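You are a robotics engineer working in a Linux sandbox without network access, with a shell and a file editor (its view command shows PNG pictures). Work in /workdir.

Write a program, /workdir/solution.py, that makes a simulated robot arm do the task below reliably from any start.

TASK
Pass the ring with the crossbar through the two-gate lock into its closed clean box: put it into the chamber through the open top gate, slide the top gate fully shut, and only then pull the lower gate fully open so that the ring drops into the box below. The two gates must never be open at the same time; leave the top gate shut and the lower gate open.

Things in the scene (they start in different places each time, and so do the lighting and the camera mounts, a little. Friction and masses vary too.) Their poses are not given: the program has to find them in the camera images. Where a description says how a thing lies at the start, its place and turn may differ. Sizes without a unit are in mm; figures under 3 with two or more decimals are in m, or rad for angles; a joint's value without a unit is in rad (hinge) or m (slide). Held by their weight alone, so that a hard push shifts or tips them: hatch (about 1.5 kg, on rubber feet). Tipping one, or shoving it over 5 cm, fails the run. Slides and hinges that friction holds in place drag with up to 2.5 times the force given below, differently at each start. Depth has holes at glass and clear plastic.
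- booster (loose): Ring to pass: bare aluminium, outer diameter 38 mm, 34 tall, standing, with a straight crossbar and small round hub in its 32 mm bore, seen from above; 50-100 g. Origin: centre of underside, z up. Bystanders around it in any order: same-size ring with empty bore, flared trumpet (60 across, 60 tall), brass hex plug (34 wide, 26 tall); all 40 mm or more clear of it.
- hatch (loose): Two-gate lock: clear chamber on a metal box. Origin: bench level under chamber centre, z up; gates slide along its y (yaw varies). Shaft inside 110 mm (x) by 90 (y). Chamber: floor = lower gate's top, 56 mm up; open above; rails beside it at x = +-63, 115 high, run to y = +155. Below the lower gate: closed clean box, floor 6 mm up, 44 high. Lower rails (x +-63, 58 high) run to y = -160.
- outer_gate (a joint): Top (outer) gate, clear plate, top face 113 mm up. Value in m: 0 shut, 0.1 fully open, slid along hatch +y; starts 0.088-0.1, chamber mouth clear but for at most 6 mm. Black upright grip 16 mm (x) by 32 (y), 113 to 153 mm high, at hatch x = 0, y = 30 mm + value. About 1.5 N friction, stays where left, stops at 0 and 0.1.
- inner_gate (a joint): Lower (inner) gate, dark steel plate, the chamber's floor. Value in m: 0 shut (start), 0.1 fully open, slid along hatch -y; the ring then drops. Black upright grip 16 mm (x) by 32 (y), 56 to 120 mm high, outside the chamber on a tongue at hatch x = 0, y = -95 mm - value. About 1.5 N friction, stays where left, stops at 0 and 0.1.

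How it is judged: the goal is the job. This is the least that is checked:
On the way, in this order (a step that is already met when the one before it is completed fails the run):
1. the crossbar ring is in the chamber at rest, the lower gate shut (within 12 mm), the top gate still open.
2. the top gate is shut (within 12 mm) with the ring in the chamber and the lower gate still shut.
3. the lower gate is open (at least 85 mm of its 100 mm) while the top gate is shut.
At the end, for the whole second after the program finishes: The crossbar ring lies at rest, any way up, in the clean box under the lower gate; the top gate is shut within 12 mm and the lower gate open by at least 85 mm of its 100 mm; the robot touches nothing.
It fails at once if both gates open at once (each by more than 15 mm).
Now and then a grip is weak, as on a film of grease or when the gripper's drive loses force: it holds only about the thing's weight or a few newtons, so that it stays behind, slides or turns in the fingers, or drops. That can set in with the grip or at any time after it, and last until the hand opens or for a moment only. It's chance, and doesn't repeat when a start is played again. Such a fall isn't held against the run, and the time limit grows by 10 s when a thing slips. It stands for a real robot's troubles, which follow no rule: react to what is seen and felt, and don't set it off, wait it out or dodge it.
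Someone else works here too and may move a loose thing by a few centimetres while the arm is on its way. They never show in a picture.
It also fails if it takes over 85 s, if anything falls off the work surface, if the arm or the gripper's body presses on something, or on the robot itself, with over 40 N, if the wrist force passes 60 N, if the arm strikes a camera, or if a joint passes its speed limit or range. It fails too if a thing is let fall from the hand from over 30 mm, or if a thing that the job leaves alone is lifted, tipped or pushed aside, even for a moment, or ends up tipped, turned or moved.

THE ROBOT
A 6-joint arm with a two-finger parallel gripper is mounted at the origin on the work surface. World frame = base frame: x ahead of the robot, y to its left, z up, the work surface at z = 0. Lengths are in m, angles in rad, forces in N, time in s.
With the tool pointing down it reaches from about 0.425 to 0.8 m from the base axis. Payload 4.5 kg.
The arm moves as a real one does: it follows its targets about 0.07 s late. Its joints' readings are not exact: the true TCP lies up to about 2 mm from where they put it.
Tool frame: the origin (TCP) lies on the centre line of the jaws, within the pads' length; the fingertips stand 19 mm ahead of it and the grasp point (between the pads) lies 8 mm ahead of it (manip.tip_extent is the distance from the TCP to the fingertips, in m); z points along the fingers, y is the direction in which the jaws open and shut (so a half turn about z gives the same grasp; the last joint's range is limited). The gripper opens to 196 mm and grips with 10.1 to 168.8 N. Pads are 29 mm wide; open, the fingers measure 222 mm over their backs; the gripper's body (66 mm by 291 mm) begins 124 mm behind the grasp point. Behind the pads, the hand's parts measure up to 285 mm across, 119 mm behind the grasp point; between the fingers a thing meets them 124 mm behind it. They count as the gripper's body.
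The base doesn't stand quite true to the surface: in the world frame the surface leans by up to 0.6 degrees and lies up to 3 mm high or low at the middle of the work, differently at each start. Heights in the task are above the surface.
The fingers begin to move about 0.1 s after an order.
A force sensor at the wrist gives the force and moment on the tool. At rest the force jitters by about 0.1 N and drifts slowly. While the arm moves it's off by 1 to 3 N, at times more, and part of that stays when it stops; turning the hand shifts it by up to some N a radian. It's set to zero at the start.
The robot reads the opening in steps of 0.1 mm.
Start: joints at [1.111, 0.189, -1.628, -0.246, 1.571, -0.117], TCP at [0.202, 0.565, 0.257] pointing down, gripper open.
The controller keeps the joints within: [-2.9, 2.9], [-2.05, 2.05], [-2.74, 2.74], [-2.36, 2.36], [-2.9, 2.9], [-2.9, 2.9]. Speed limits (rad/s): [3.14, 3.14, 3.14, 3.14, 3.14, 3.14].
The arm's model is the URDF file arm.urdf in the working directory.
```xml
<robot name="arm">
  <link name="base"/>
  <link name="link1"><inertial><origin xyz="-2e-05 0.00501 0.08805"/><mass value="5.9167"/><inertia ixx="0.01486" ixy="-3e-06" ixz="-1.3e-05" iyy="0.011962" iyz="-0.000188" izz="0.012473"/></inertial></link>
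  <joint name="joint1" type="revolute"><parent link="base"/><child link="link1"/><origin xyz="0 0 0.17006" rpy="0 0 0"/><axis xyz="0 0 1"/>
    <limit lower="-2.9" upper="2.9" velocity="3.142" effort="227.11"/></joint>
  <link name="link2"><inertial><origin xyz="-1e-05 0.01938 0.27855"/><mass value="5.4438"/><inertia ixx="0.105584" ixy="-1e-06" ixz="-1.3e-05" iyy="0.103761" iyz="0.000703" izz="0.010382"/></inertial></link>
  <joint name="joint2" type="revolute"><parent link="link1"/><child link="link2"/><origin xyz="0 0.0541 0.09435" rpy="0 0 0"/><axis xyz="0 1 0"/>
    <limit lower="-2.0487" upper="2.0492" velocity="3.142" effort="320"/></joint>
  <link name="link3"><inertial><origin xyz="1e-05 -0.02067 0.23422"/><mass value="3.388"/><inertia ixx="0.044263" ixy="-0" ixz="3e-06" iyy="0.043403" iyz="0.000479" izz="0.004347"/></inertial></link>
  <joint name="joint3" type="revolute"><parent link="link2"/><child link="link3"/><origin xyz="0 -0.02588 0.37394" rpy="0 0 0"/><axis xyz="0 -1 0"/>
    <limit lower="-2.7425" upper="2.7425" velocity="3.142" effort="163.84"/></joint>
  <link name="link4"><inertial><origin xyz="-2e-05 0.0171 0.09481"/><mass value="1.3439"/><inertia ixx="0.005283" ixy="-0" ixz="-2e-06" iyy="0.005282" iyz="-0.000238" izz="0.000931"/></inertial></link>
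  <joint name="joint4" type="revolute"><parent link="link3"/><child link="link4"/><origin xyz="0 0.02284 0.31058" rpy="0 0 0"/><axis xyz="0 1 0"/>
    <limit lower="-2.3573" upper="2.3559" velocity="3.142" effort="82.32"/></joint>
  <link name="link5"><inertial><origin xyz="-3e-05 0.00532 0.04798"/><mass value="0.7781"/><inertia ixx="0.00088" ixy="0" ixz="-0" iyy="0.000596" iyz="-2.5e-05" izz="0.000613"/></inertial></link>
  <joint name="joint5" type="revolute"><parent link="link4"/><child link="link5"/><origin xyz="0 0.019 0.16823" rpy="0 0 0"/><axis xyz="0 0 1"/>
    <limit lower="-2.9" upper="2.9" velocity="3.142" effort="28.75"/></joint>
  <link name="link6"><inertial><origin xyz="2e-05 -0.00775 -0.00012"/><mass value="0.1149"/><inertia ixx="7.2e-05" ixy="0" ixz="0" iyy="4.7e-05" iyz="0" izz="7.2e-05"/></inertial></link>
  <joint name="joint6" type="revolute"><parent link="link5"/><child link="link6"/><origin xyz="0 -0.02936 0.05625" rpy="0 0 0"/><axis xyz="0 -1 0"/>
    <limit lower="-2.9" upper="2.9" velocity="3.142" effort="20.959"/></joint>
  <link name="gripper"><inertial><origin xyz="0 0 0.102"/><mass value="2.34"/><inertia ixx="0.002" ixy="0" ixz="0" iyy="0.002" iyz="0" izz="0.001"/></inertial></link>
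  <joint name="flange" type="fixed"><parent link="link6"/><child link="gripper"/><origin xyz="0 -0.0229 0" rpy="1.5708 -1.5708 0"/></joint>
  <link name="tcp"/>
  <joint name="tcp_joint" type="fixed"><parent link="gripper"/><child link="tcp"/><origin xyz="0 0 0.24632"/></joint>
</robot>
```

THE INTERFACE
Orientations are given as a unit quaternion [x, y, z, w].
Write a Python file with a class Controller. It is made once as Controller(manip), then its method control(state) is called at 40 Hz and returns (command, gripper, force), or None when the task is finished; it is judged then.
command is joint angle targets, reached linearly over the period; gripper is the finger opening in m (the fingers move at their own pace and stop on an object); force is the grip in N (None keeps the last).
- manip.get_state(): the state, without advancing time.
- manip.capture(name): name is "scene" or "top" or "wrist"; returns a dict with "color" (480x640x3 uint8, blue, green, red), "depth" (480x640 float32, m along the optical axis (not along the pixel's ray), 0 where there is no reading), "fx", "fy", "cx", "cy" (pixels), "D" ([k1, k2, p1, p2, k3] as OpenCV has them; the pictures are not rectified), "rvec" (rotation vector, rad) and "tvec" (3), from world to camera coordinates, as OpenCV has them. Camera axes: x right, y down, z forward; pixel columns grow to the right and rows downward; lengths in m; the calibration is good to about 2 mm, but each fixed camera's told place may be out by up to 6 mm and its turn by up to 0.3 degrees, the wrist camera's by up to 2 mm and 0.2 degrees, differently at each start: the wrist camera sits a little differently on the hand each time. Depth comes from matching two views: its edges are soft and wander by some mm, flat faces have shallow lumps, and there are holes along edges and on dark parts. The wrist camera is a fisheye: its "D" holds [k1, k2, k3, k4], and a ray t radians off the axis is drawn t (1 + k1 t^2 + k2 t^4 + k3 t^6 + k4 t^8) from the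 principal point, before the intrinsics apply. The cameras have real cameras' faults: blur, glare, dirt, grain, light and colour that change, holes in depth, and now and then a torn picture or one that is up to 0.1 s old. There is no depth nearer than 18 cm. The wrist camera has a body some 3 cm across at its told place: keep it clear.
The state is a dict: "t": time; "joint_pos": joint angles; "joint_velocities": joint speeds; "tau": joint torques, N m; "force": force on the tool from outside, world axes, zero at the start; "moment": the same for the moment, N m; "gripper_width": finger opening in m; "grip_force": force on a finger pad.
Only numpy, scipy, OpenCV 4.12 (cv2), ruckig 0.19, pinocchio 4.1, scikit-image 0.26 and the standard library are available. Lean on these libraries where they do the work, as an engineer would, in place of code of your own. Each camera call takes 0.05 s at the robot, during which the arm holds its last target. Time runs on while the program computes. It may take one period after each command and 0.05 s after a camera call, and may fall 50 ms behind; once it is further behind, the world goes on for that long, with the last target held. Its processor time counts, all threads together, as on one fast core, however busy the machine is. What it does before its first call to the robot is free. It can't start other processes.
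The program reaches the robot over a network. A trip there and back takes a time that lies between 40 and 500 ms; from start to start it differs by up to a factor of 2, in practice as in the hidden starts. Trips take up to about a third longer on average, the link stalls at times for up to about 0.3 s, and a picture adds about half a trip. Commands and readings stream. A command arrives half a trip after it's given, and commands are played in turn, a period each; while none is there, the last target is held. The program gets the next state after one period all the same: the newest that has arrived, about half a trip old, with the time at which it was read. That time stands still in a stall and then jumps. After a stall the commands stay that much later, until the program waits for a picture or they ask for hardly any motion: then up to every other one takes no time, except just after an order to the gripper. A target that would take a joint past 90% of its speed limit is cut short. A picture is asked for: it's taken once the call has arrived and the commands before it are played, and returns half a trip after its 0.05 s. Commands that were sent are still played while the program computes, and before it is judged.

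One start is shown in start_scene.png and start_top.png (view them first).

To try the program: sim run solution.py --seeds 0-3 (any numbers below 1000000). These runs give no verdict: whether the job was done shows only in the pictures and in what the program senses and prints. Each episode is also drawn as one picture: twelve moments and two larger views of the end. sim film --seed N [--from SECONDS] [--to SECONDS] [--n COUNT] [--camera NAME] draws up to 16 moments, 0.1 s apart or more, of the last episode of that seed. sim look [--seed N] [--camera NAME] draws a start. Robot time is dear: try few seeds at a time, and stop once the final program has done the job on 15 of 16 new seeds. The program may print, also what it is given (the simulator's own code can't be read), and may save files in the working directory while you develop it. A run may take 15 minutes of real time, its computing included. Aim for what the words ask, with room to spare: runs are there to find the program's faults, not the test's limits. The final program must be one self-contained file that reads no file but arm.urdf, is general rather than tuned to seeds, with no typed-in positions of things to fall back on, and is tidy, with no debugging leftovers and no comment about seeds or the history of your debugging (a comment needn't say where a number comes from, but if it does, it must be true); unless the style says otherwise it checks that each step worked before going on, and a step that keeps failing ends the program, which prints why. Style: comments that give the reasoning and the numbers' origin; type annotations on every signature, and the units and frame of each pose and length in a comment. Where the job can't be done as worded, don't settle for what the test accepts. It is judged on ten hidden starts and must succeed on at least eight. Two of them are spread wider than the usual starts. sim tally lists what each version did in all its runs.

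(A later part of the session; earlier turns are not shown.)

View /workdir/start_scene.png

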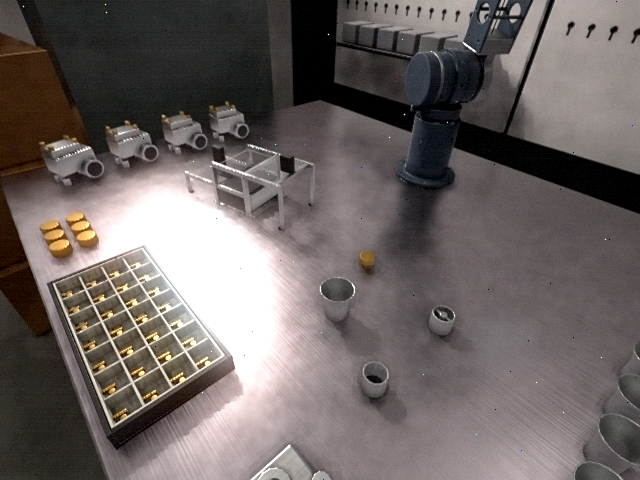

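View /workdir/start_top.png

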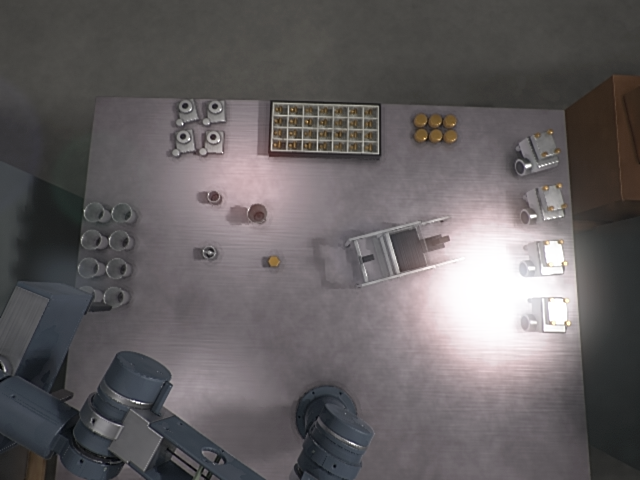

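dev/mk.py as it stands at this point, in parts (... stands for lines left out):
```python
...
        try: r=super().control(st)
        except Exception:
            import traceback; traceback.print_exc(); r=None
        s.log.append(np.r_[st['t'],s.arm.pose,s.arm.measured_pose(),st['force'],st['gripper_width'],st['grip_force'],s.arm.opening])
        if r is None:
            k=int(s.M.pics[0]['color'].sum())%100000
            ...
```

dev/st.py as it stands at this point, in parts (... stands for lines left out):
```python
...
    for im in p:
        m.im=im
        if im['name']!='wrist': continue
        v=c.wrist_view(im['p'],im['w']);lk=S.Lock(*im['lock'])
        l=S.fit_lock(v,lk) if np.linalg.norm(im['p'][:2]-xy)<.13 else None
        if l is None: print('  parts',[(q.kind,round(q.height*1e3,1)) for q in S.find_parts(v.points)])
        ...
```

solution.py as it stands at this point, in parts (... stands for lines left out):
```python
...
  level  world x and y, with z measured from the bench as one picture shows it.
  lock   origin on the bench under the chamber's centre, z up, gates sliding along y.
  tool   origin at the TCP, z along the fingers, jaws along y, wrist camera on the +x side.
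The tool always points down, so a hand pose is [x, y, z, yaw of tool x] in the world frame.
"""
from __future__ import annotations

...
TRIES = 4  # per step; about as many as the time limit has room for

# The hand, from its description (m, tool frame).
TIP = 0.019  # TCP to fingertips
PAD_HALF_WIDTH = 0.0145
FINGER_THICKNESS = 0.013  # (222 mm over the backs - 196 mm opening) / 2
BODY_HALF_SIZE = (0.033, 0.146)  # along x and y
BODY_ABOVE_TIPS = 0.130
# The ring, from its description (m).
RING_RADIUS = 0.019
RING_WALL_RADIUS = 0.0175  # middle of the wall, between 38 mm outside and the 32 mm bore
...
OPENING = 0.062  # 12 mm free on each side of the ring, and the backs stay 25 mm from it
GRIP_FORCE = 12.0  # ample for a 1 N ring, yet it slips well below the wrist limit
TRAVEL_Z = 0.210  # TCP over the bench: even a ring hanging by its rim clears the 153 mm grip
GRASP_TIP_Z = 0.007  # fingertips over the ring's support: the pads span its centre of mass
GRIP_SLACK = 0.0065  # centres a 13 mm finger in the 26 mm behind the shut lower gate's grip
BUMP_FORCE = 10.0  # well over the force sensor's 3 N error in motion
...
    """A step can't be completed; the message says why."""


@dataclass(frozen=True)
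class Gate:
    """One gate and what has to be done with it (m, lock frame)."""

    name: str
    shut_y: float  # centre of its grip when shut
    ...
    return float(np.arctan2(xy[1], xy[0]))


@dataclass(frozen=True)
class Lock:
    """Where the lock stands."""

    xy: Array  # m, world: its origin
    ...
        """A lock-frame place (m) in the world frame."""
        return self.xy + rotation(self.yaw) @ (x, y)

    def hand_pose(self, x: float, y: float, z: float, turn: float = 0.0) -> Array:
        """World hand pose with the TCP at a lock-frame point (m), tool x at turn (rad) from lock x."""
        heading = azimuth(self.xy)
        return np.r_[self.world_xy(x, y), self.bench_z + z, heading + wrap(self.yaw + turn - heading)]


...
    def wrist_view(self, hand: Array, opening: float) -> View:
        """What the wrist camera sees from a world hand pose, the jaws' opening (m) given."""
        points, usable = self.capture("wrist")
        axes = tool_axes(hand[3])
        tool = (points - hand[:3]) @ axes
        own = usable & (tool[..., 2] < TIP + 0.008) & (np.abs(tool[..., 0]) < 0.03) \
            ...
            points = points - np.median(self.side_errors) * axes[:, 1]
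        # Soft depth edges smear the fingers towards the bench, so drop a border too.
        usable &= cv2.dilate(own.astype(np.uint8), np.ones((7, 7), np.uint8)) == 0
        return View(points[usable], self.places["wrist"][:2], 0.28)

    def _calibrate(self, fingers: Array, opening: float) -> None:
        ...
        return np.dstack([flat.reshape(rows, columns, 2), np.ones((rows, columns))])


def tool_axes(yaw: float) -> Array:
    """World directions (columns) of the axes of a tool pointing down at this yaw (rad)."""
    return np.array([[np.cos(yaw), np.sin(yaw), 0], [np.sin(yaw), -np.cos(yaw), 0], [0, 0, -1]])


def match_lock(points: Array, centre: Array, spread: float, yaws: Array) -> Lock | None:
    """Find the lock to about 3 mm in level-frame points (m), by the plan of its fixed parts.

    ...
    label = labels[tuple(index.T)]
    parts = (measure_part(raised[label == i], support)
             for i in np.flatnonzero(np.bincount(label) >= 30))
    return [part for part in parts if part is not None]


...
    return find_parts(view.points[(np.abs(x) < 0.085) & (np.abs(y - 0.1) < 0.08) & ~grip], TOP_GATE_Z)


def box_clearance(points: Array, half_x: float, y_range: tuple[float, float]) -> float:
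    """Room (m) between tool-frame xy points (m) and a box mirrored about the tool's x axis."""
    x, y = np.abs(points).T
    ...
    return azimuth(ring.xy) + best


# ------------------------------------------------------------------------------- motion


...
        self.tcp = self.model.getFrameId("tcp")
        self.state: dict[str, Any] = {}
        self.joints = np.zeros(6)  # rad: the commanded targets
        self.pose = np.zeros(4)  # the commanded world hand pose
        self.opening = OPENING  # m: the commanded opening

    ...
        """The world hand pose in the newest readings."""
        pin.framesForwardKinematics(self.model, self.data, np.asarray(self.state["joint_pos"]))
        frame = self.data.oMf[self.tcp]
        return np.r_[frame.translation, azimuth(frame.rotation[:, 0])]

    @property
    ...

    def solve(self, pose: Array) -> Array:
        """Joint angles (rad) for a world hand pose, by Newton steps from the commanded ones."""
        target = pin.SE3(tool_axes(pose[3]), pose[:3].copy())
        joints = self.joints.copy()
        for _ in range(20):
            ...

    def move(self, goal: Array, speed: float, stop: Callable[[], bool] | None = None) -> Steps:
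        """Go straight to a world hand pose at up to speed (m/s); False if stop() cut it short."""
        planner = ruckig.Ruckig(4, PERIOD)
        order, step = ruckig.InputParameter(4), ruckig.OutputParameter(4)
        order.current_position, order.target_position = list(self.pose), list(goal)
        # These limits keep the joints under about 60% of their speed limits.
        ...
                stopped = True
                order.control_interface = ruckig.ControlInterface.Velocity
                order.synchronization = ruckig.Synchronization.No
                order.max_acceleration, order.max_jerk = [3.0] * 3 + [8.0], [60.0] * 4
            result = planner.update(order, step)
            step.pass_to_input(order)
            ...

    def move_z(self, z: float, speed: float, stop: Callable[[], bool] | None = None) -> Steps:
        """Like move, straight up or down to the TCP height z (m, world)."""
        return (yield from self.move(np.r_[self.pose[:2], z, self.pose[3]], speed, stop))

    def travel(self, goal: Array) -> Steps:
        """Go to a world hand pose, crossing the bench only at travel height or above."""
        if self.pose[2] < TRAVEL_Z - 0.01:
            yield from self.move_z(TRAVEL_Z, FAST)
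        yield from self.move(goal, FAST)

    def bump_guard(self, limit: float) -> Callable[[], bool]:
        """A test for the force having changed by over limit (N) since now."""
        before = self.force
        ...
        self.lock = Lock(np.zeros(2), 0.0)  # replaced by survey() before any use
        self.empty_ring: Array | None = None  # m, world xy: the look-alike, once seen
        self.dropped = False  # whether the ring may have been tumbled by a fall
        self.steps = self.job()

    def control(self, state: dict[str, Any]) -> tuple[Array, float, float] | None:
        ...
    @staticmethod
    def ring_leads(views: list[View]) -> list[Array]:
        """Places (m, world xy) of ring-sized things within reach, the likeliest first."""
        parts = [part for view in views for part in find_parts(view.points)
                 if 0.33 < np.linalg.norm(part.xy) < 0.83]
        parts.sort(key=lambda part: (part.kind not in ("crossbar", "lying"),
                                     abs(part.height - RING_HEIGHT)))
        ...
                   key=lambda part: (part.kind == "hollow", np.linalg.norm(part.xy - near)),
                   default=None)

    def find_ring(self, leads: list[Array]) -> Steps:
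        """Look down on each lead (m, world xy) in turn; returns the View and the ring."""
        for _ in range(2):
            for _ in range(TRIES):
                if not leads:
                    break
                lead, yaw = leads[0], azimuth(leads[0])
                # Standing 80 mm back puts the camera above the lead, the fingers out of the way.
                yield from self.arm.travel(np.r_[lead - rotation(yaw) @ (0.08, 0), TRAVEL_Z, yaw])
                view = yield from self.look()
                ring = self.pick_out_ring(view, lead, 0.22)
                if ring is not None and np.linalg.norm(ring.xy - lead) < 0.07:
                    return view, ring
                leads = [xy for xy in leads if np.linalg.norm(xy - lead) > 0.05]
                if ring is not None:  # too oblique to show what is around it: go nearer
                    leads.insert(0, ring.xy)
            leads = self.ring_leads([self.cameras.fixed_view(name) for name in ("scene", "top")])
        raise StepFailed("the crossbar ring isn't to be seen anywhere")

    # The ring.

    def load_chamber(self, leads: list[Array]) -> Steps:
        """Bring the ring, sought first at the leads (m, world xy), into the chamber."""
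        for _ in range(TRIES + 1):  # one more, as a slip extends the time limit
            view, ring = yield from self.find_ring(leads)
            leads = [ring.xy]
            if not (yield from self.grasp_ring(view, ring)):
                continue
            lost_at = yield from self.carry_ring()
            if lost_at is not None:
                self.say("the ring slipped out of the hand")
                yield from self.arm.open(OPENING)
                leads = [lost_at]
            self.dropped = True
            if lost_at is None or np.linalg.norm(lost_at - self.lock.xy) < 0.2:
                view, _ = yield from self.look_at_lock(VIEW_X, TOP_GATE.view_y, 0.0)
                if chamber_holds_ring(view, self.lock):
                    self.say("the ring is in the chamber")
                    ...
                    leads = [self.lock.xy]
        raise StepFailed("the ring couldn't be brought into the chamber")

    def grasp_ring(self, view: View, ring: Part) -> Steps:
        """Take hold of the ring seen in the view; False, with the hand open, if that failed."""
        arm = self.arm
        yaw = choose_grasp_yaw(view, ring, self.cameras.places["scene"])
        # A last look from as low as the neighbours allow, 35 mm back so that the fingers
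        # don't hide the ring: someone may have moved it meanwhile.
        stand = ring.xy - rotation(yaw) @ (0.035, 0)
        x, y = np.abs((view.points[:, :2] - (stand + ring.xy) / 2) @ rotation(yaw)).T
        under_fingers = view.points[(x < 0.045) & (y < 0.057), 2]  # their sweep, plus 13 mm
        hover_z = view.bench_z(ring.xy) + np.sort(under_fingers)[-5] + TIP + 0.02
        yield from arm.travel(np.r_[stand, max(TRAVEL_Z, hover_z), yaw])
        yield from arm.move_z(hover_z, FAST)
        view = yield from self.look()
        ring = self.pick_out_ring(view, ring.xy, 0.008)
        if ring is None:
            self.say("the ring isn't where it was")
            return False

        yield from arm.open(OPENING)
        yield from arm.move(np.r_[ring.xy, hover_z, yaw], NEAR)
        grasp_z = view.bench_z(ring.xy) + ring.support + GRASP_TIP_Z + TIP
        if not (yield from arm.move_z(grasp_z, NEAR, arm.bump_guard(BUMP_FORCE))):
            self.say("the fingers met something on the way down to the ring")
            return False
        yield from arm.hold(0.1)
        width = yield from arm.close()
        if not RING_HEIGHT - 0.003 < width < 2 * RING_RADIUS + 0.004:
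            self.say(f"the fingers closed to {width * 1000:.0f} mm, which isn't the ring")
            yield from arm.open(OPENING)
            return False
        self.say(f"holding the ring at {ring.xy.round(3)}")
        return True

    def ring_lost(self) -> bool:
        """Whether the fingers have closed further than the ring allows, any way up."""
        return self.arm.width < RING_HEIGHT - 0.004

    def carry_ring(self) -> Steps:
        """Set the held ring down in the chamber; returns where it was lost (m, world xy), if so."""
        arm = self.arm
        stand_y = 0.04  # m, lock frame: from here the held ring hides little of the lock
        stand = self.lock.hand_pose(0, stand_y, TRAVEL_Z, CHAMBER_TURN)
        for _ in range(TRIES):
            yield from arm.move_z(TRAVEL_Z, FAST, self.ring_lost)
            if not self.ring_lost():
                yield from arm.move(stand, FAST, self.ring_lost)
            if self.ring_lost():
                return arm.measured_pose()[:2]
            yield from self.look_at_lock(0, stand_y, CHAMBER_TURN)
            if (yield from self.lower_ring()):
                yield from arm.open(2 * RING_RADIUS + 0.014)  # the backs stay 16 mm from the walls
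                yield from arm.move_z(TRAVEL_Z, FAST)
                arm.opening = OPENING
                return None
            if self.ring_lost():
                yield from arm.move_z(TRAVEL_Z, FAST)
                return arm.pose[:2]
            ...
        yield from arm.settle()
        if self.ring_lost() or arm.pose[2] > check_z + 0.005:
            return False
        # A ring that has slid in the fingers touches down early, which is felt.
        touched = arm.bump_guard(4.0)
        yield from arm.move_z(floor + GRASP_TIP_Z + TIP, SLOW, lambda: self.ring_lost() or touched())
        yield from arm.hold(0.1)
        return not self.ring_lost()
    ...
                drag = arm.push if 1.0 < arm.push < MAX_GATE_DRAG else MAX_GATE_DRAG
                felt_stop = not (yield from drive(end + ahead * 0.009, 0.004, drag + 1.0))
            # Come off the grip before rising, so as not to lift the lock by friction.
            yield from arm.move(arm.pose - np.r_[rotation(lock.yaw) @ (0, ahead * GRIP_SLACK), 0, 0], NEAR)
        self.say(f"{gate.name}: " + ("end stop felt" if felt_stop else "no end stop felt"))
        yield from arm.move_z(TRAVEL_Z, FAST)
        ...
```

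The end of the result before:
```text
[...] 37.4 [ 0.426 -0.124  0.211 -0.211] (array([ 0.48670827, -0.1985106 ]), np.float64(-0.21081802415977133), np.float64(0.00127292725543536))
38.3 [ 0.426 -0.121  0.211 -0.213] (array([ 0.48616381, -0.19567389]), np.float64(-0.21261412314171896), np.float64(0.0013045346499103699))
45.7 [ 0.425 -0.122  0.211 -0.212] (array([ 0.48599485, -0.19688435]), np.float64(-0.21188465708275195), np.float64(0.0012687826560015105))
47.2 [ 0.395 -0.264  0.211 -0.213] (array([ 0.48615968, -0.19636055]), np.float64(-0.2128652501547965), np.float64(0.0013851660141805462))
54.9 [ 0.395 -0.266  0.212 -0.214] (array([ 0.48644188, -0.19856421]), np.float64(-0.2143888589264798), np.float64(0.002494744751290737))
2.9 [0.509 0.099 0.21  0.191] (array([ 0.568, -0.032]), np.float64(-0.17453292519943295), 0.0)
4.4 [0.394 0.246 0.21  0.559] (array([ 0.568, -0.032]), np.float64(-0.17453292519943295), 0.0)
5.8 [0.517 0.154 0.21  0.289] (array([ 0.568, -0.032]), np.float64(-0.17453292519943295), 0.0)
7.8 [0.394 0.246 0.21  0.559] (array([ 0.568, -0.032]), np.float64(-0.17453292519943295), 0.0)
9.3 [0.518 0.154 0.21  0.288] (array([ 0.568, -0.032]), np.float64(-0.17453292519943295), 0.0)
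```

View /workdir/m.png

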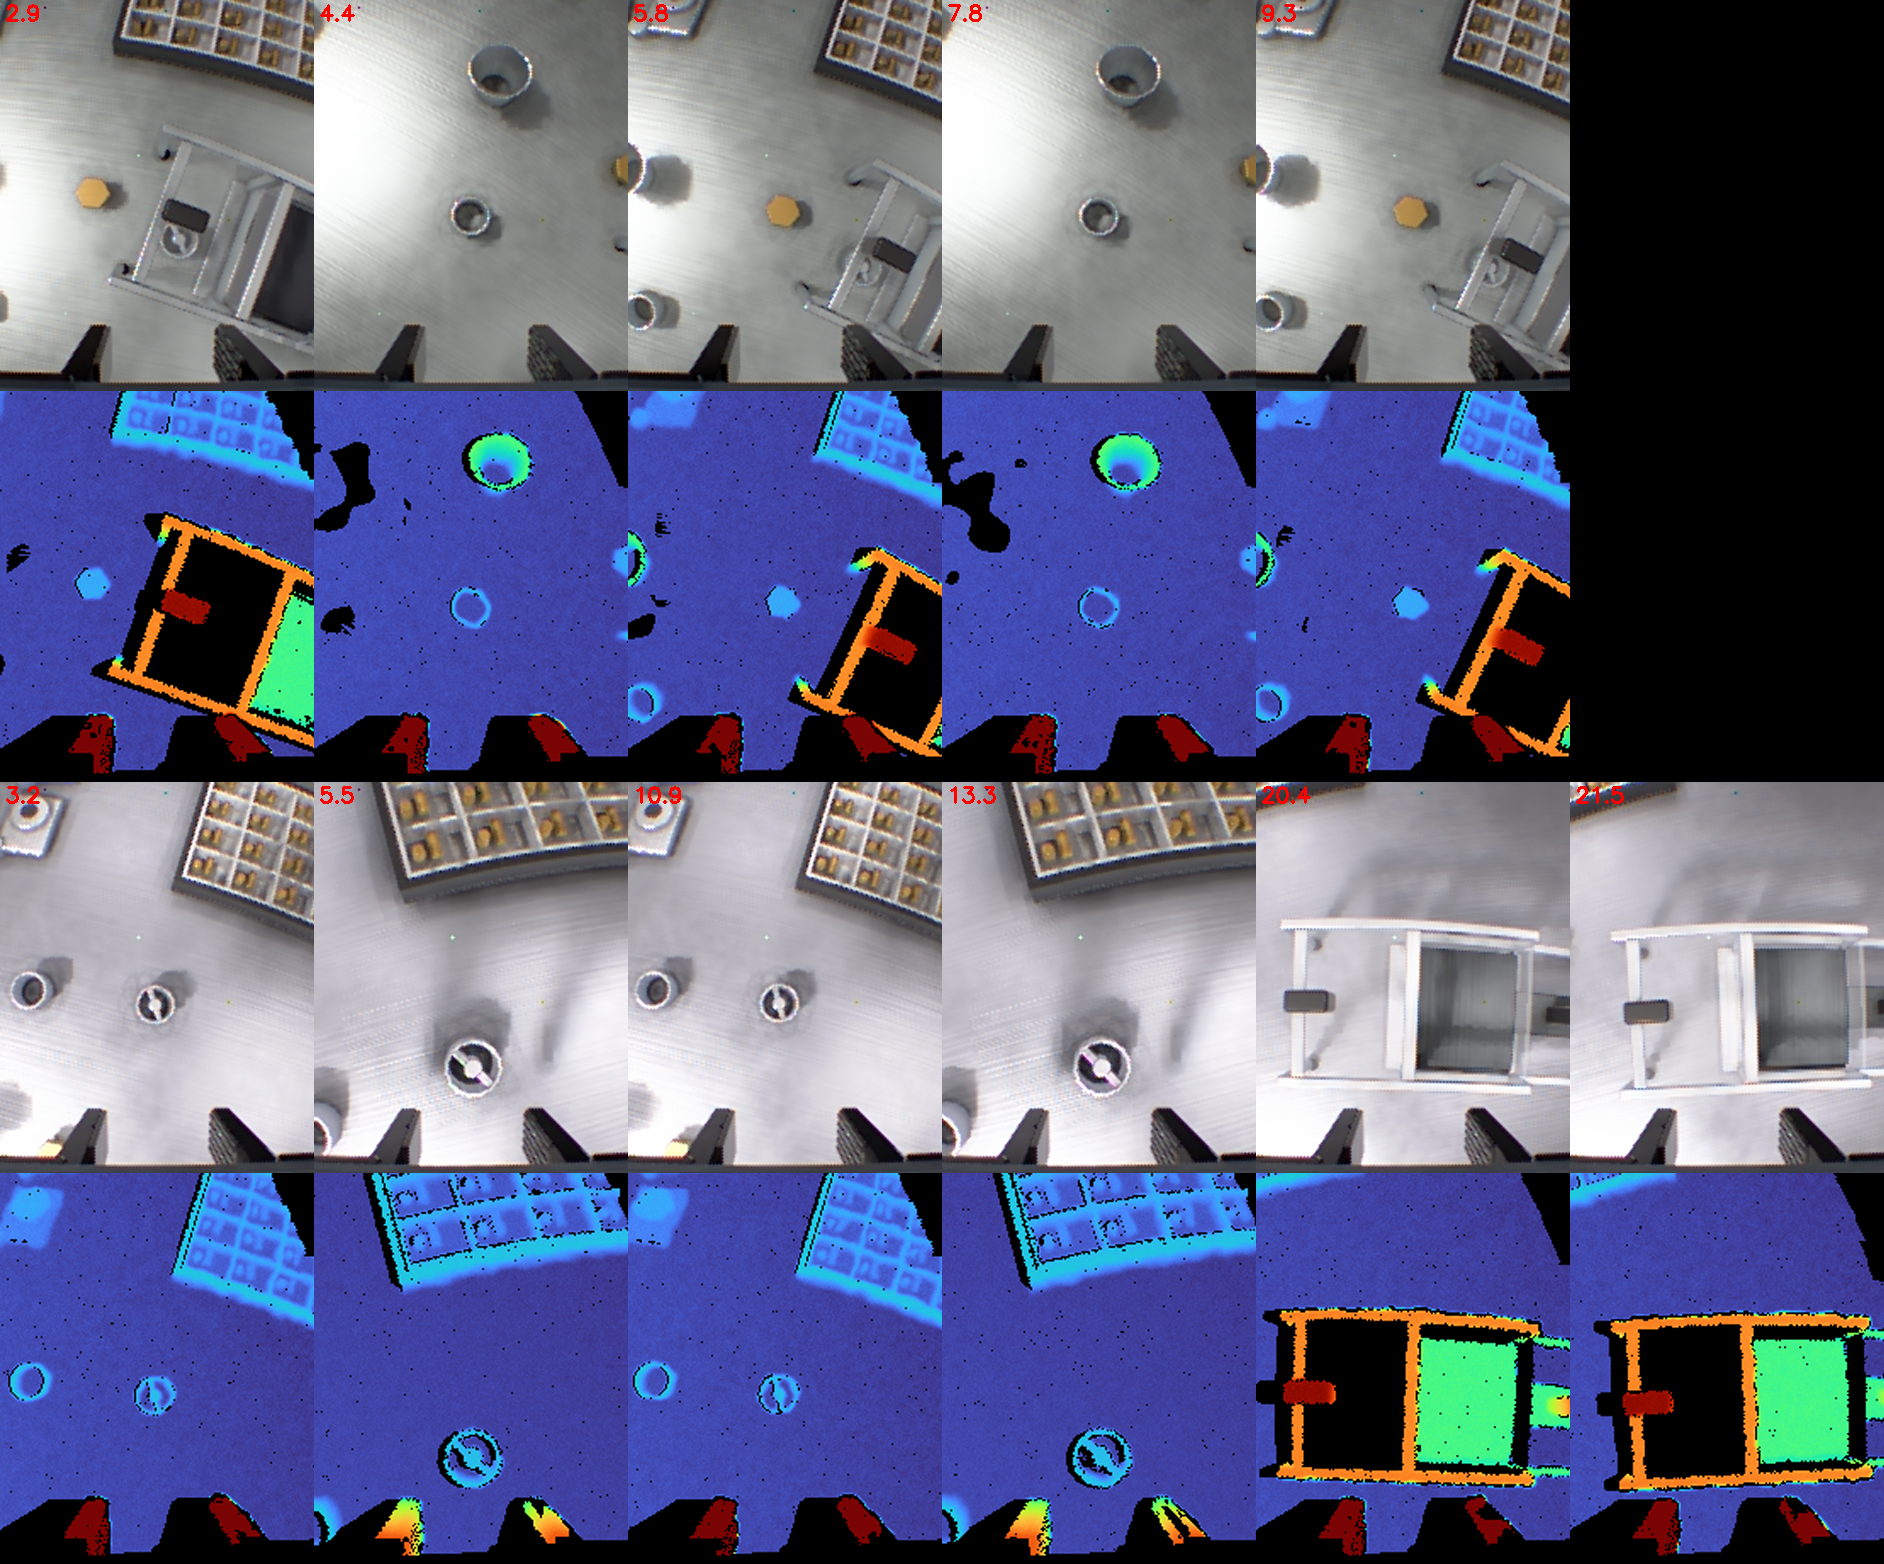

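```bash
cd /workdir; time (for s in 13 $(seq 100 170); do sim look --seed $s --camera top; done | awk '{print $2}' > /tmp/l.txt); python3 -c "
import cv2,numpy as np
f=open('/tmp/l.txt').read().split();sd=[13]+list(range(100,171));t=[]
for a,s in zip(f,sd):
    i=cv2.resize(cv2.imread(a)[155:305,175:415],None,fx=1.35,fy=1.35,interpolation=cv2.INTER_CUBIC);cv2.putText(i,str(s),(3,15),0,.5,(0,0,255),2);t.append(i)
for n,o in(('m',0),('m2',36)):cv2.imwrite(n+'.png',np.vstack([np.hstack(t[o+k:o+k+6]) for k in range(0,36,6)]))"
```

View /workdir/m.png

View /workdir/m2.png

```text

real	2m48.676s
user	0m1.924s
sys	0m0.418s
```

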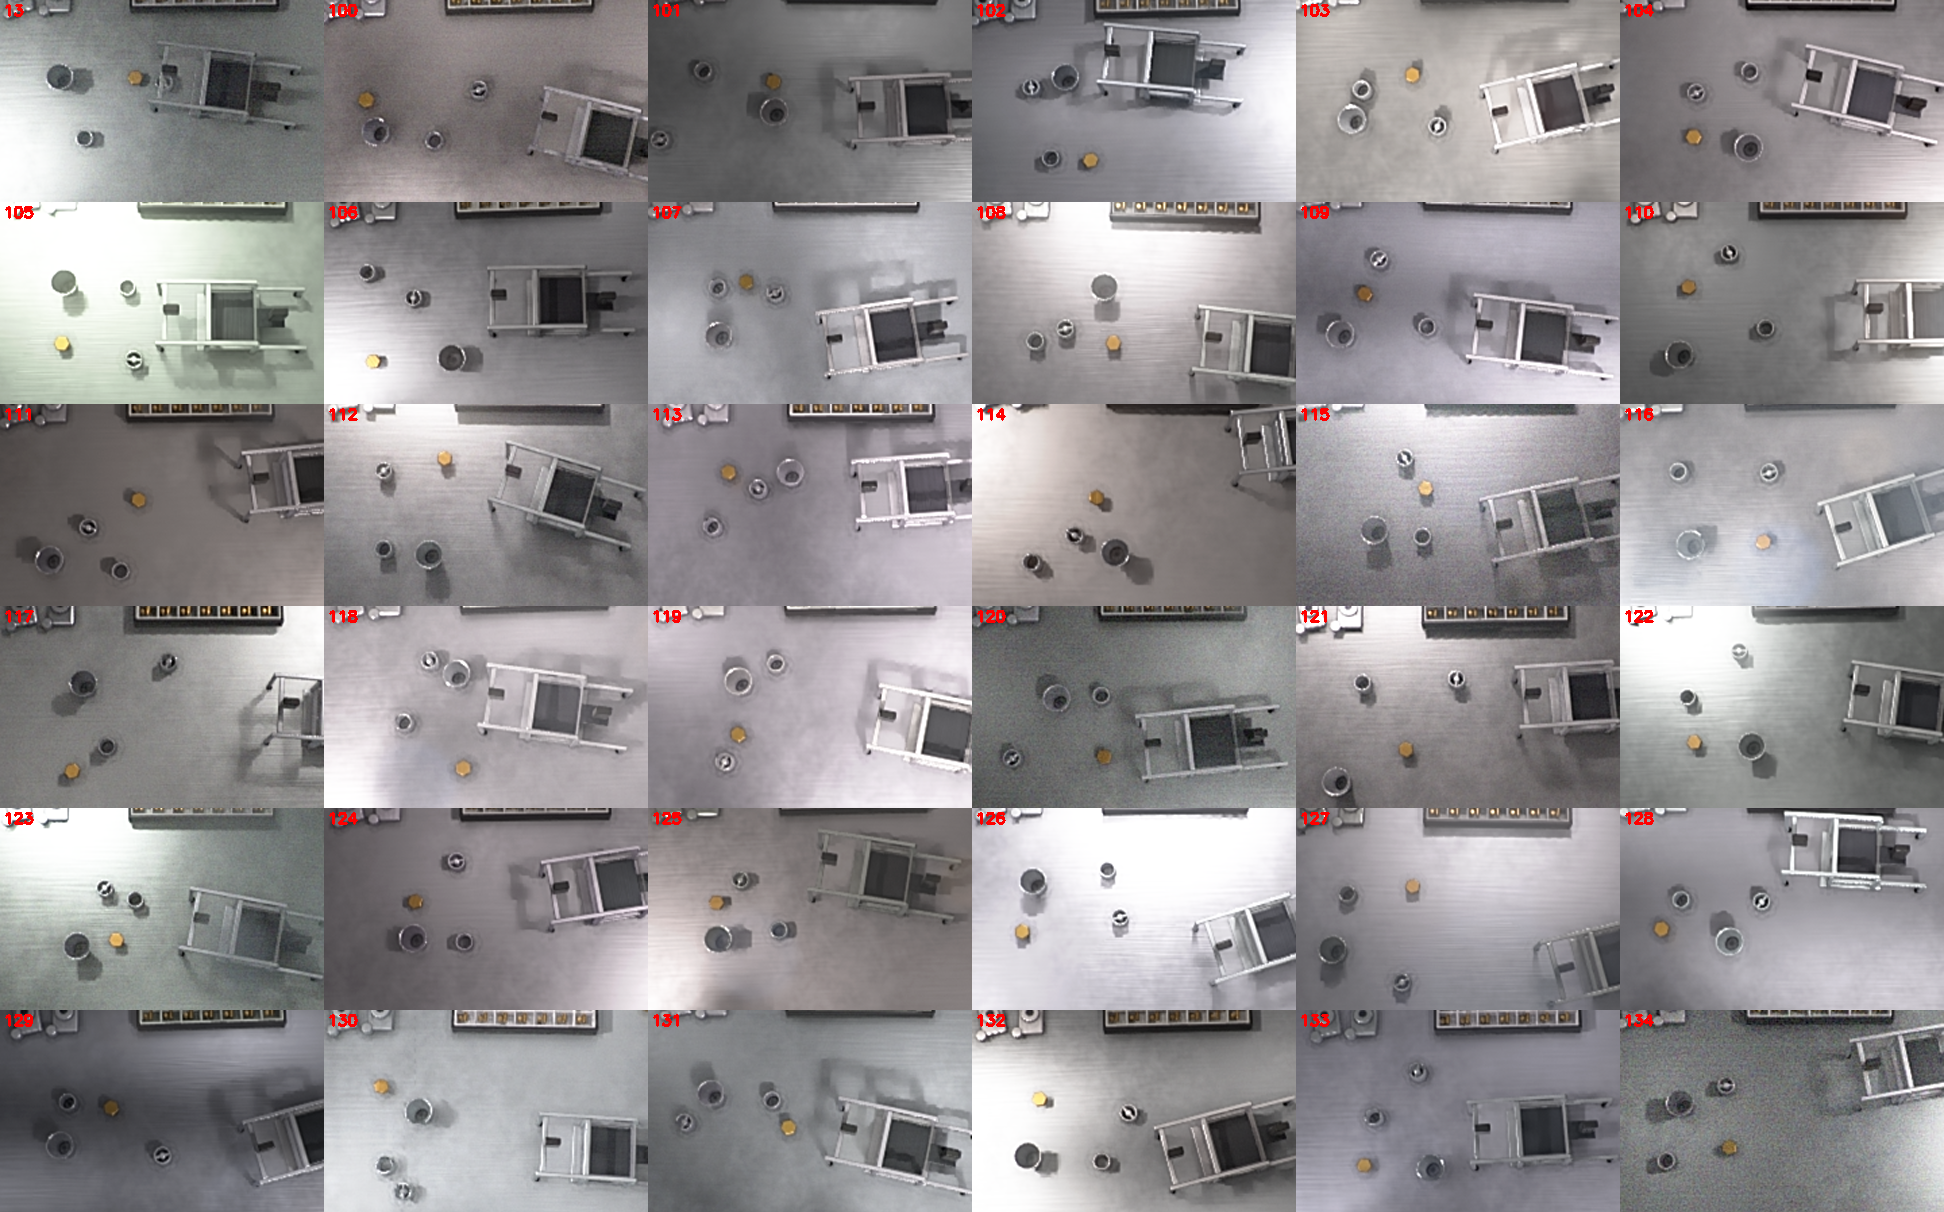

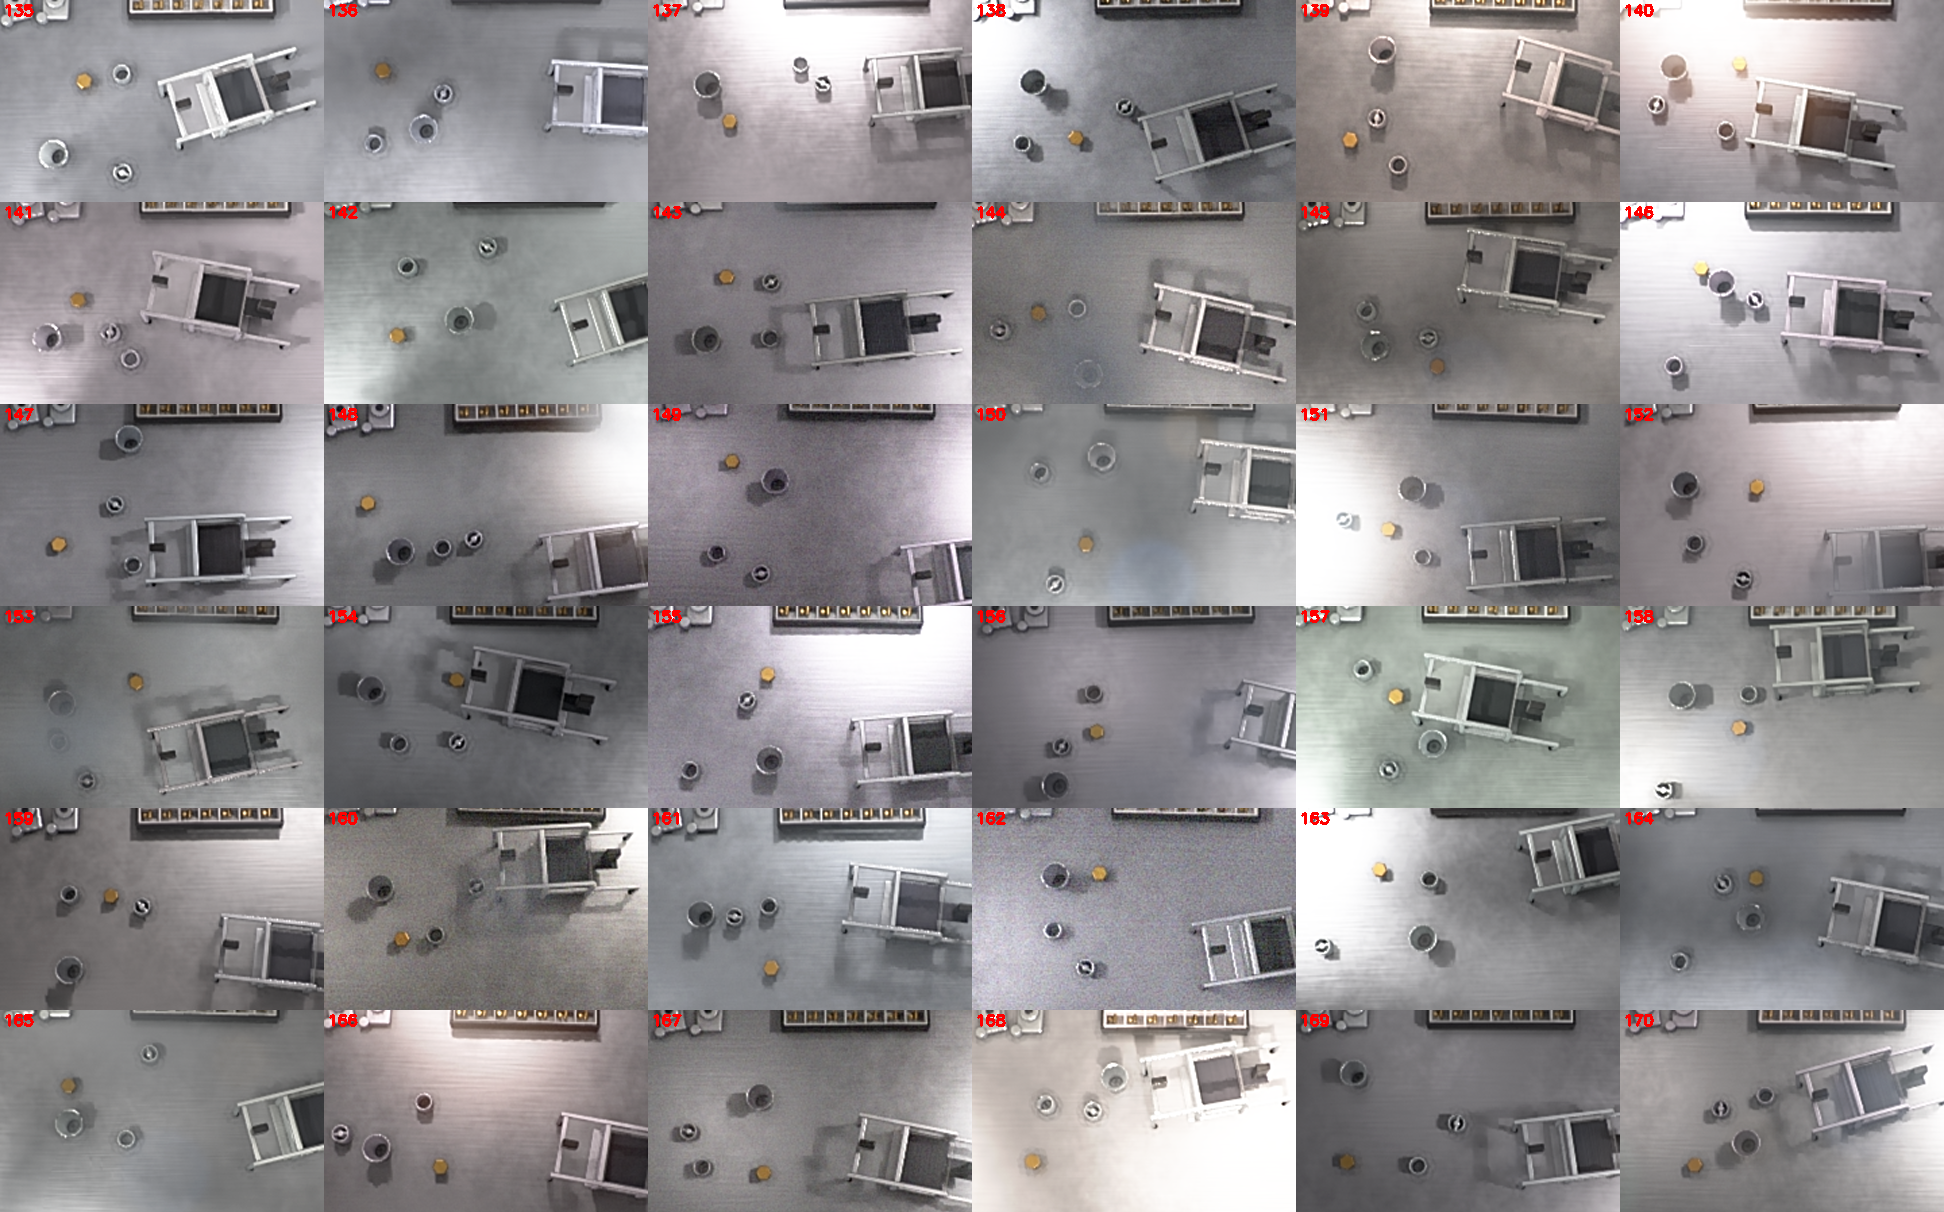

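```bash
cd /workdir; cp solution.py dev/v1.py; python3 - <<'E'
s=open('solution.py').read()
def r(a,b,n=1):
    global s
    assert s.count(a)==n,(a,s.count(a))
    s=s.replace(a,b)
def between(a,b,new):
    global s
    i=s.index(a);j=s.index(b,i) if b else len(s)
    s=s[:i]+new+s[j:]
r("""The tool always points down, so a hand pose is [x, y, z, yaw of tool x] in the world frame.
""","""A hand pose is [x, y, z, yaw, tilt] in the world frame: the TCP, the heading of tool x, and
how far the fingers are swung from straight down towards that heading. The jaws stay level.
""")
r("TIP = 0.019  # TCP to fingertips\n","TIP = 0.019  # TCP to fingertips\nGRASP_POINT = 0.008  # TCP to the point between the pads\n")
r("BODY_ABOVE_TIPS = 0.130\n","BODY_FRONT = GRASP_POINT - 0.119  # z at which the wide parts of the hand begin\n")
r("GRASP_TIP_Z = 0.007  # fingertips over the ring's support: the pads span its centre of mass","GRASP_TIP_Z = 0.007  # fingertips over the ring's support: the pads reach past its centre of mass")
r("turn: float = 0.0) -> Array:","turn: float = 0.0, tilt: float = 0.0) -> Array:")
r("heading + wrap(self.yaw + turn - heading)]","heading + wrap(self.yaw + turn - heading), tilt]")
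r('''        """World hand pose with the TCP at a lock-frame point (m), tool x at turn (rad) from lock x."""''','''        """World hand pose with the TCP at a lock-frame point (m), heading turn (rad) from lock x."""''')
r('''

@dataclass(frozen=True)
class Part:''','''
    def overhangs(self, xy: Array) -> bool:
        """Whether a world place (m) is under the open top gate, or near enough to be hidden by it."""
        x, y = (xy - self.xy) @ rotation(self.yaw)
        return abs(x) < RAIL_X + 0.04 and 0.04 < y < UPPER_RAIL_Y[1] + 0.04

    def top_gate_pane(self) -> Array:
        """Level-frame points (m) on the middle of the open top gate, which depth doesn't show."""
        return np.array([np.r_[self.world_xy(x, y), TOP_GATE_Z]
                         for x in np.linspace(-0.05, 0.05, 21) for y in np.linspace(0.05, 0.125, 16)])


@dataclass(frozen=True)
class Part:''')
r("axes = tool_axes(hand[3])","axes = tool_axes(hand)")
r('''        return View(points[usable], self.places["wrist"][:2], 0.28)''','''        camera = self.places["wrist"]
        ahead = camera - axes[:, 2] * camera[2] / axes[2, 2]  # where it faces the bench
        return View(points[usable], ahead[:2], 0.28)''')
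between("def tool_axes","def match_lock",'''def tool_axes(pose: Array) -> Array:
    """World directions (columns) of the tool's axes at a hand pose."""
    return pin.rpy.rpyToMatrix(np.pi, -pose[4], pose[3])


''')
r("pin.SE3(tool_axes(pose[3]),","pin.SE3(tool_axes(pose),")
r('''    return [part for part in parts if part is not None]''','''    # The arm's reach, with a margin, bounds where the ring can be.
    return [part for part in parts if part is not None and 0.33 < np.linalg.norm(part.xy) < 0.83]''')
r('''for part in find_parts(view.points)
                 if 0.33 < np.linalg.norm(part.xy) < 0.83]''','''for part in find_parts(view.points)]''')
between("def box_clearance","# ------------------------------------------------------------------------------- motion",'''def grasp_height(tilt: float) -> float:
    """Height (m) of the grasp point over the ring's support, with the fingers at tilt (rad)."""
    return GRASP_TIP_Z + (TIP - GRASP_POINT) * np.cos(tilt) + PAD_HALF_WIDTH * np.sin(tilt)


def grasp_pose(ring: Part, bench_z: float, yaw: float, tilt: float) -> Array:
    """The hand pose that holds the ring at yaw and tilt (rad), the bench being at bench_z (m)."""
    pose = np.r_[ring.xy, bench_z + ring.support + grasp_height(tilt), yaw, tilt]
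    return shifted(pose, 0.0, -GRASP_POINT)


def shifted(pose: Array, x: float, z: float) -> Array:
    """A hand pose moved along its own tool x and z (m)."""
    return pose + np.r_[tool_axes(pose) @ (x, 0, z), 0, 0]


def choose_grasp(obstacles: Array, ring: Part, scene_camera: Array) -> tuple[float, float]:
    """The yaw and tilt (rad) that leave room among level-frame points (m), upright if possible.

    scene_camera is that camera's place (m, world): it is as low as the hand's body gets high.
    """
    distance = np.linalg.norm(obstacles[:, :2] - ring.xy, axis=1)
    height = obstacles[:, 2] - ring.support
    itself = (distance < RING_RADIUS + 0.010) & (height < 0.045)
    obstacles = obstacles[(height > 0.006) & (distance < 0.25) & ~itself]
    # Within these turns from the outward direction the wrist camera stays clear of the forearm.
    turns = np.radians(np.arange(-120, 81, 5))
    if ring.kind == "lying":  # only across the barrel or the two ends is a grasp stable
        square = (ring.axis - azimuth(ring.xy)) % (np.pi / 2) + np.pi / 2 * np.arange(-2, 1)
        turns = square[square > turns[0]]

    def room(turn: float, tilt: float) -> float:
        """The least clearance (m) of all that goes in and out along the fingers."""
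        pose = grasp_pose(ring, 0.0, azimuth(ring.xy) + turn, tilt)
        tool = (obstacles - pose[:3]) @ tool_axes(pose)
        tool[:, :2] = np.abs(tool[:, :2])
        ring_x = RING_RADIUS * np.cos(tilt) + RING_HEIGHT / 2 * np.sin(tilt)
        corners = ((PAD_HALF_WIDTH, OPENING / 2 + FINGER_THICKNESS, TIP),
                   (ring_x, RING_RADIUS, TIP), (*BODY_HALF_SIZE, BODY_FRONT))
        gaps = np.min([np.linalg.norm(np.maximum(tool - corner, 0), axis=1) for corner in corners], axis=0)
        camera = np.abs((scene_camera[:2] - ring.xy) @ rotation(pose[3]))
        # The nearest few points may be strays from soft depth edges.
        return min(np.partition(gaps, 4)[4] if len(gaps) > 4 else np.inf,
                   np.linalg.norm(np.maximum(camera - BODY_HALF_SIZE, 0)) - 0.04)

    options = []
    for tilt in np.radians((0, 30, 40, 50)):
        # Room beyond 25 mm is worth nothing; then the least turning on the way to the lock wins.
        turn = max(turns, key=lambda t: min(room(t, tilt), 0.025) - 0.002 * abs(t + 0.5))
        options.append((room(turn, tilt), azimuth(ring.xy) + turn, tilt))
        if options[-1][0] > 0.008:  # twice what the aim may be off by
            break
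    clearance, yaw, tilt = max(options)
    if clearance < 0.002:
        raise StepFailed("there is no room for the fingers around the ring")
    return yaw, tilt


''')
r("self.pose = np.zeros(4)","self.pose = np.zeros(5)")
r("        return np.r_[frame.translation, azimuth(frame.rotation[:, 0])]","        return np.r_[frame.translation, azimuth(frame.rotation[:, 0]), np.arcsin(frame.rotation[2, 0])]")
r("Ruckig(4, PERIOD)","Ruckig(5, PERIOD)");r("InputParameter(4), ruckig.OutputParameter(4)","InputParameter(5), ruckig.OutputParameter(5)")
r("+ [1.5]","+ [1.5, 0.8]");r("+ [4.0]","+ [4.0, 2.0]");r("+ [30.0]","+ [30.0, 15.0]");r("+ [8.0], [60.0] * 4","+ [8.0, 4.0], [60.0] * 5")
r("np.r_[self.pose[:2], z, self.pose[3]]","np.r_[self.pose[:2], z, self.pose[3:]]")
between("    def travel(","    def bump_guard",'''    def rise(self, stop: Callable[[], bool] | None = None) -> Steps:
        """If below travel height, go straight up to it with the fingers coming to point down."""
        if self.pose[2] < TRAVEL_Z - 0.01:
            yield from self.move(np.r_[self.pose[:2], TRAVEL_Z, self.pose[3], 0.0], FAST, stop)

    def travel(self, goal: Array) -> Steps:
        """Go to a world hand pose at travel height or above, without crossing the bench lower."""
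        yield from self.rise()
        yield from self.move(goal, FAST)

''')
r("arm.move_z(TRAVEL_Z, FAST, self.ring_lost)","arm.rise(self.ring_lost)")
r("arm.move_z(TRAVEL_Z, FAST)","arm.rise()",3)
r("ahead * GRIP_SLACK), 0, 0]","ahead * GRIP_SLACK), 0, 0, 0]")
r("        self.steps = self.job()","        self.hang = 0.0  # m: the held ring's lowest point, along tool z\n        self.steps = self.job()")
between("    def find_ring(","    # The ring.",'''    def find_ring(self, leads: list[Array]) -> Steps:
        """Look at each lead (m, world xy) in turn; returns the View and the ring."""
        peeked = False
        for _ in range(3):
            for _ in range(TRIES):
                if not leads:
                    break
                lead, yaw = leads[0], azimuth(leads[0])
                # Standing 80 mm back puts the camera above the lead, the fingers out of the way.
                yield from self.arm.travel(np.r_[lead - rotation(yaw) @ (0.08, 0), TRAVEL_Z, yaw, 0])
                view = yield from self.look()
                ring = self.pick_out_ring(view, lead, 0.22)
                if ring is not None and np.linalg.norm(ring.xy - lead) < 0.07:
                    return view, ring
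                if ring is None and self.lock.overhangs(lead) and not peeked:
                    peeked, below = True, (yield from self.look_under_gate())
                    ring = self.pick_out_ring(below, lead, 0.15)
                    if ring is not None and self.lock.overhangs(ring.xy):
                        below.points = np.vstack([below.points, view.points])
                        return below, ring
                leads = [xy for xy in leads if np.linalg.norm(xy - lead) > 0.05]
                if ring is not None:  # too oblique to show what is around it: go nearer
                    leads.insert(0, ring.xy)
            leads = self.ring_leads([self.cameras.fixed_view(name) for name in ("scene", "top")])
            if not peeked:
                leads.insert(1, self.lock.world_xy(0, GATE_TRAVEL))
        raise StepFailed("the crossbar ring isn't to be seen anywhere")

    def look_under_gate(self) -> Steps:
        """A View in between the legs of the upper rails, as there is no depth through the gate."""
        yield from self.arm.travel(self.lock.hand_pose(0, 0.24, TRAVEL_Z, CHAMBER_TURN))
        # The camera looks in at 45 degrees, with the fingertips 30 mm above the trumpet.
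        yield from self.arm.move(self.lock.hand_pose(0, 0.32, 0.115, CHAMBER_TURN, np.radians(40)), FAST)
        return (yield from self.look())

''')
between("    def grasp_ring(","    def ring_lost(",'''    def grasp_ring(self, view: View, ring: Part) -> Steps:
        """Take hold of the ring seen in the view; False, with the hand open, if that failed."""
        arm = self.arm
        obstacles = np.vstack([view.points, self.lock.top_gate_pane()])
        yaw, tilt = choose_grasp(obstacles, ring, self.cameras.places["scene"])
        grasp = grasp_pose(ring, view.bench_z(ring.xy), yaw, tilt)
        if tilt > 0:
            self.say(f"reaching for the ring at a slant of {np.degrees(tilt):.0f} degrees")
            entry = shifted(grasp, 0, -0.16)  # with the fingers, and later the ring, outside the lock
            yield from arm.travel(np.r_[entry[:2], TRAVEL_Z, yaw, 0])
            yield from arm.move(entry, FAST)
        else:
            view = yield from self.look_closely(view, grasp)
            ring = self.pick_out_ring(view, ring.xy, 0.008)
            if ring is None:
                self.say("the ring isn't where it was")
                return False
            grasp = grasp_pose(ring, view.bench_z(ring.xy), yaw, tilt)
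            entry = np.r_[grasp[:2], arm.pose[2:]]
            yield from arm.move(entry, NEAR)
        yield from arm.open(OPENING)

        held = False
        if (yield from arm.move(grasp, NEAR, arm.bump_guard(BUMP_FORCE))):
            yield from arm.hold(0.1)
            width = yield from arm.close()
            held = RING_HEIGHT - 0.003 < width < 2 * RING_RADIUS + 0.004 \\
                and arm.state["grip_force"] > GRIP_FORCE / 2
        self.say(f"holding the ring at {ring.xy.round(3)}" if held else "the grasp didn't take")
        if not held:
            yield from arm.open(OPENING)
        if tilt > 0:
            yield from arm.move(entry, NEAR)
        self.hang = GRASP_POINT + grasp_height(tilt) * np.cos(tilt) + RING_RADIUS * np.sin(tilt)
        return held

    def look_closely(self, view: View, grasp: Array) -> Steps:
        """A last View before an upright grasp (world hand pose), in case the ring has been moved.

        It is taken 35 mm back, so that the fingers don't hide the ring, and from as low as
        the things in the earlier view allow.
        """
        stand = shifted(grasp, -0.035, 0)
        x, y = np.abs((view.points[:, :2] - (stand + grasp)[:2] / 2) @ rotation(grasp[3])).T
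        under_fingers = view.points[(x < 0.045) & (y < 0.057), 2]  # their sweep, plus 13 mm
        yield from self.arm.travel(np.r_[stand[:2], TRAVEL_Z, stand[3:]])
        yield from self.arm.move_z(view.bench_z(grasp[:2]) + np.sort(under_fingers)[-5] + TIP + 0.02, FAST)
        return (yield from self.look())

''')
r("        yield from arm.move_z(floor + GRASP_TIP_Z + TIP, SLOW, lambda: self.ring_lost() or touched())","        yield from arm.move_z(floor + self.hang + 0.001, SLOW, lambda: self.ring_lost() or touched())")
r("        # A ring that has slid in the fingers touches down early, which is felt.","        # Aim 1 mm above the floor. A ring that has slid in the fingers touches early, which is felt.")
open('solution.py','w').write(s)
E
sed -i 's/s.arm.pose,s.arm.measured_pose(),/s.arm.pose[:4],s.arm.measured_pose()[:4],/' dev/mk.py
sed -i "s/c.wrist_view(im\['p'\],im\['w'\])/c.wrist_view(np.r_[im['p'],0][:5],im['w'])/" dev/st.py
python3 -c "
import solution as S,numpy as np
print(S.tool_axes(np.array([0,0,0,0,.5])).round(2),S.tool_axes(np.array([0,0,0,1,0])).round(2))"
python3 dev/mk.py; sim run dev/run.py --seeds 13;  sim run dev/run.py --seeds 138
```

```text
seed 13: ran (21.67 s, 0.61 s of it while the program computed)
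  peaks (forces smoothed over 0.04 s; joint_speed as a share of its limit): {'wrist_N': 3.35, 'joint_speed': 0.52}; upsets: ['booster was moved 32 mm at 2.6 s']
  printed:
     19.4 s  giving up: the crossbar ring isn't to be seen anywhere
    saved 21944
seed 13 drawn, picture: /workdir/pics/film_20_13.png
1 run
seed 138: ran (35.87 s, 0.64 s of it while the program computed)
  peaks (forces smoothed over 0.04 s; joint_speed as a share of its limit): {'wrist_N': 8.77, 'joint_speed': 0.47}
  printed:
      7.7 s  holding the ring at [0.537 0.125]
     16.9 s  the ring is in the chamber
     17.7 s  top gate 97 mm open, lower gate 1 mm open
     23.6 s  top gate: end stop felt
     25.2 s  top gate 0 mm open, lower gate -1 mm open
     26.6 s  top gate -0 mm open, lower gate -2 mm open
     32.4 s  lower gate: end stop felt
     34.2 s  top gate -1 mm open, lower gate 99 mm open
     34.2 s  done: top gate shut, lower gate open
    saved 69211
seed 138 drawn, picture: /workdir/pics/film_21_138.png
1 run
Traceback (most recent call last):
  File "<string>", line 3, in <module>
    print(S.tool_axes(np.array([0,0,0,0,.5])).round(2),S.tool_axes(np.array([0,0,0,1,0])).round(2))
                                                       ~~~~~~~~~~~^^^^^^^^^^^^^^^^^^^^^^^
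  File "/workdir/solution.py", line 249, in tool_axes
    return pin.rpy.rpyToMatrix(np.pi, -pose[4], pose[3])
           ~~~~~~~~~~~~~~~~~~~^^^^^^^^^^^^^^^^^^^^^^^^^^
Boost.Python.ArgumentError: Python argument types in
    None.rpyToMatrix(float, numpy.int64, numpy.int64)
did not match C++ signature:
    rpyToMatrix(Eigen::MatrixBase<Eigen::Matrix<double, 3, 1, 0, 3, 1> > rpy)
    rpyToMatrix(double roll, double pitch, double yaw)
```

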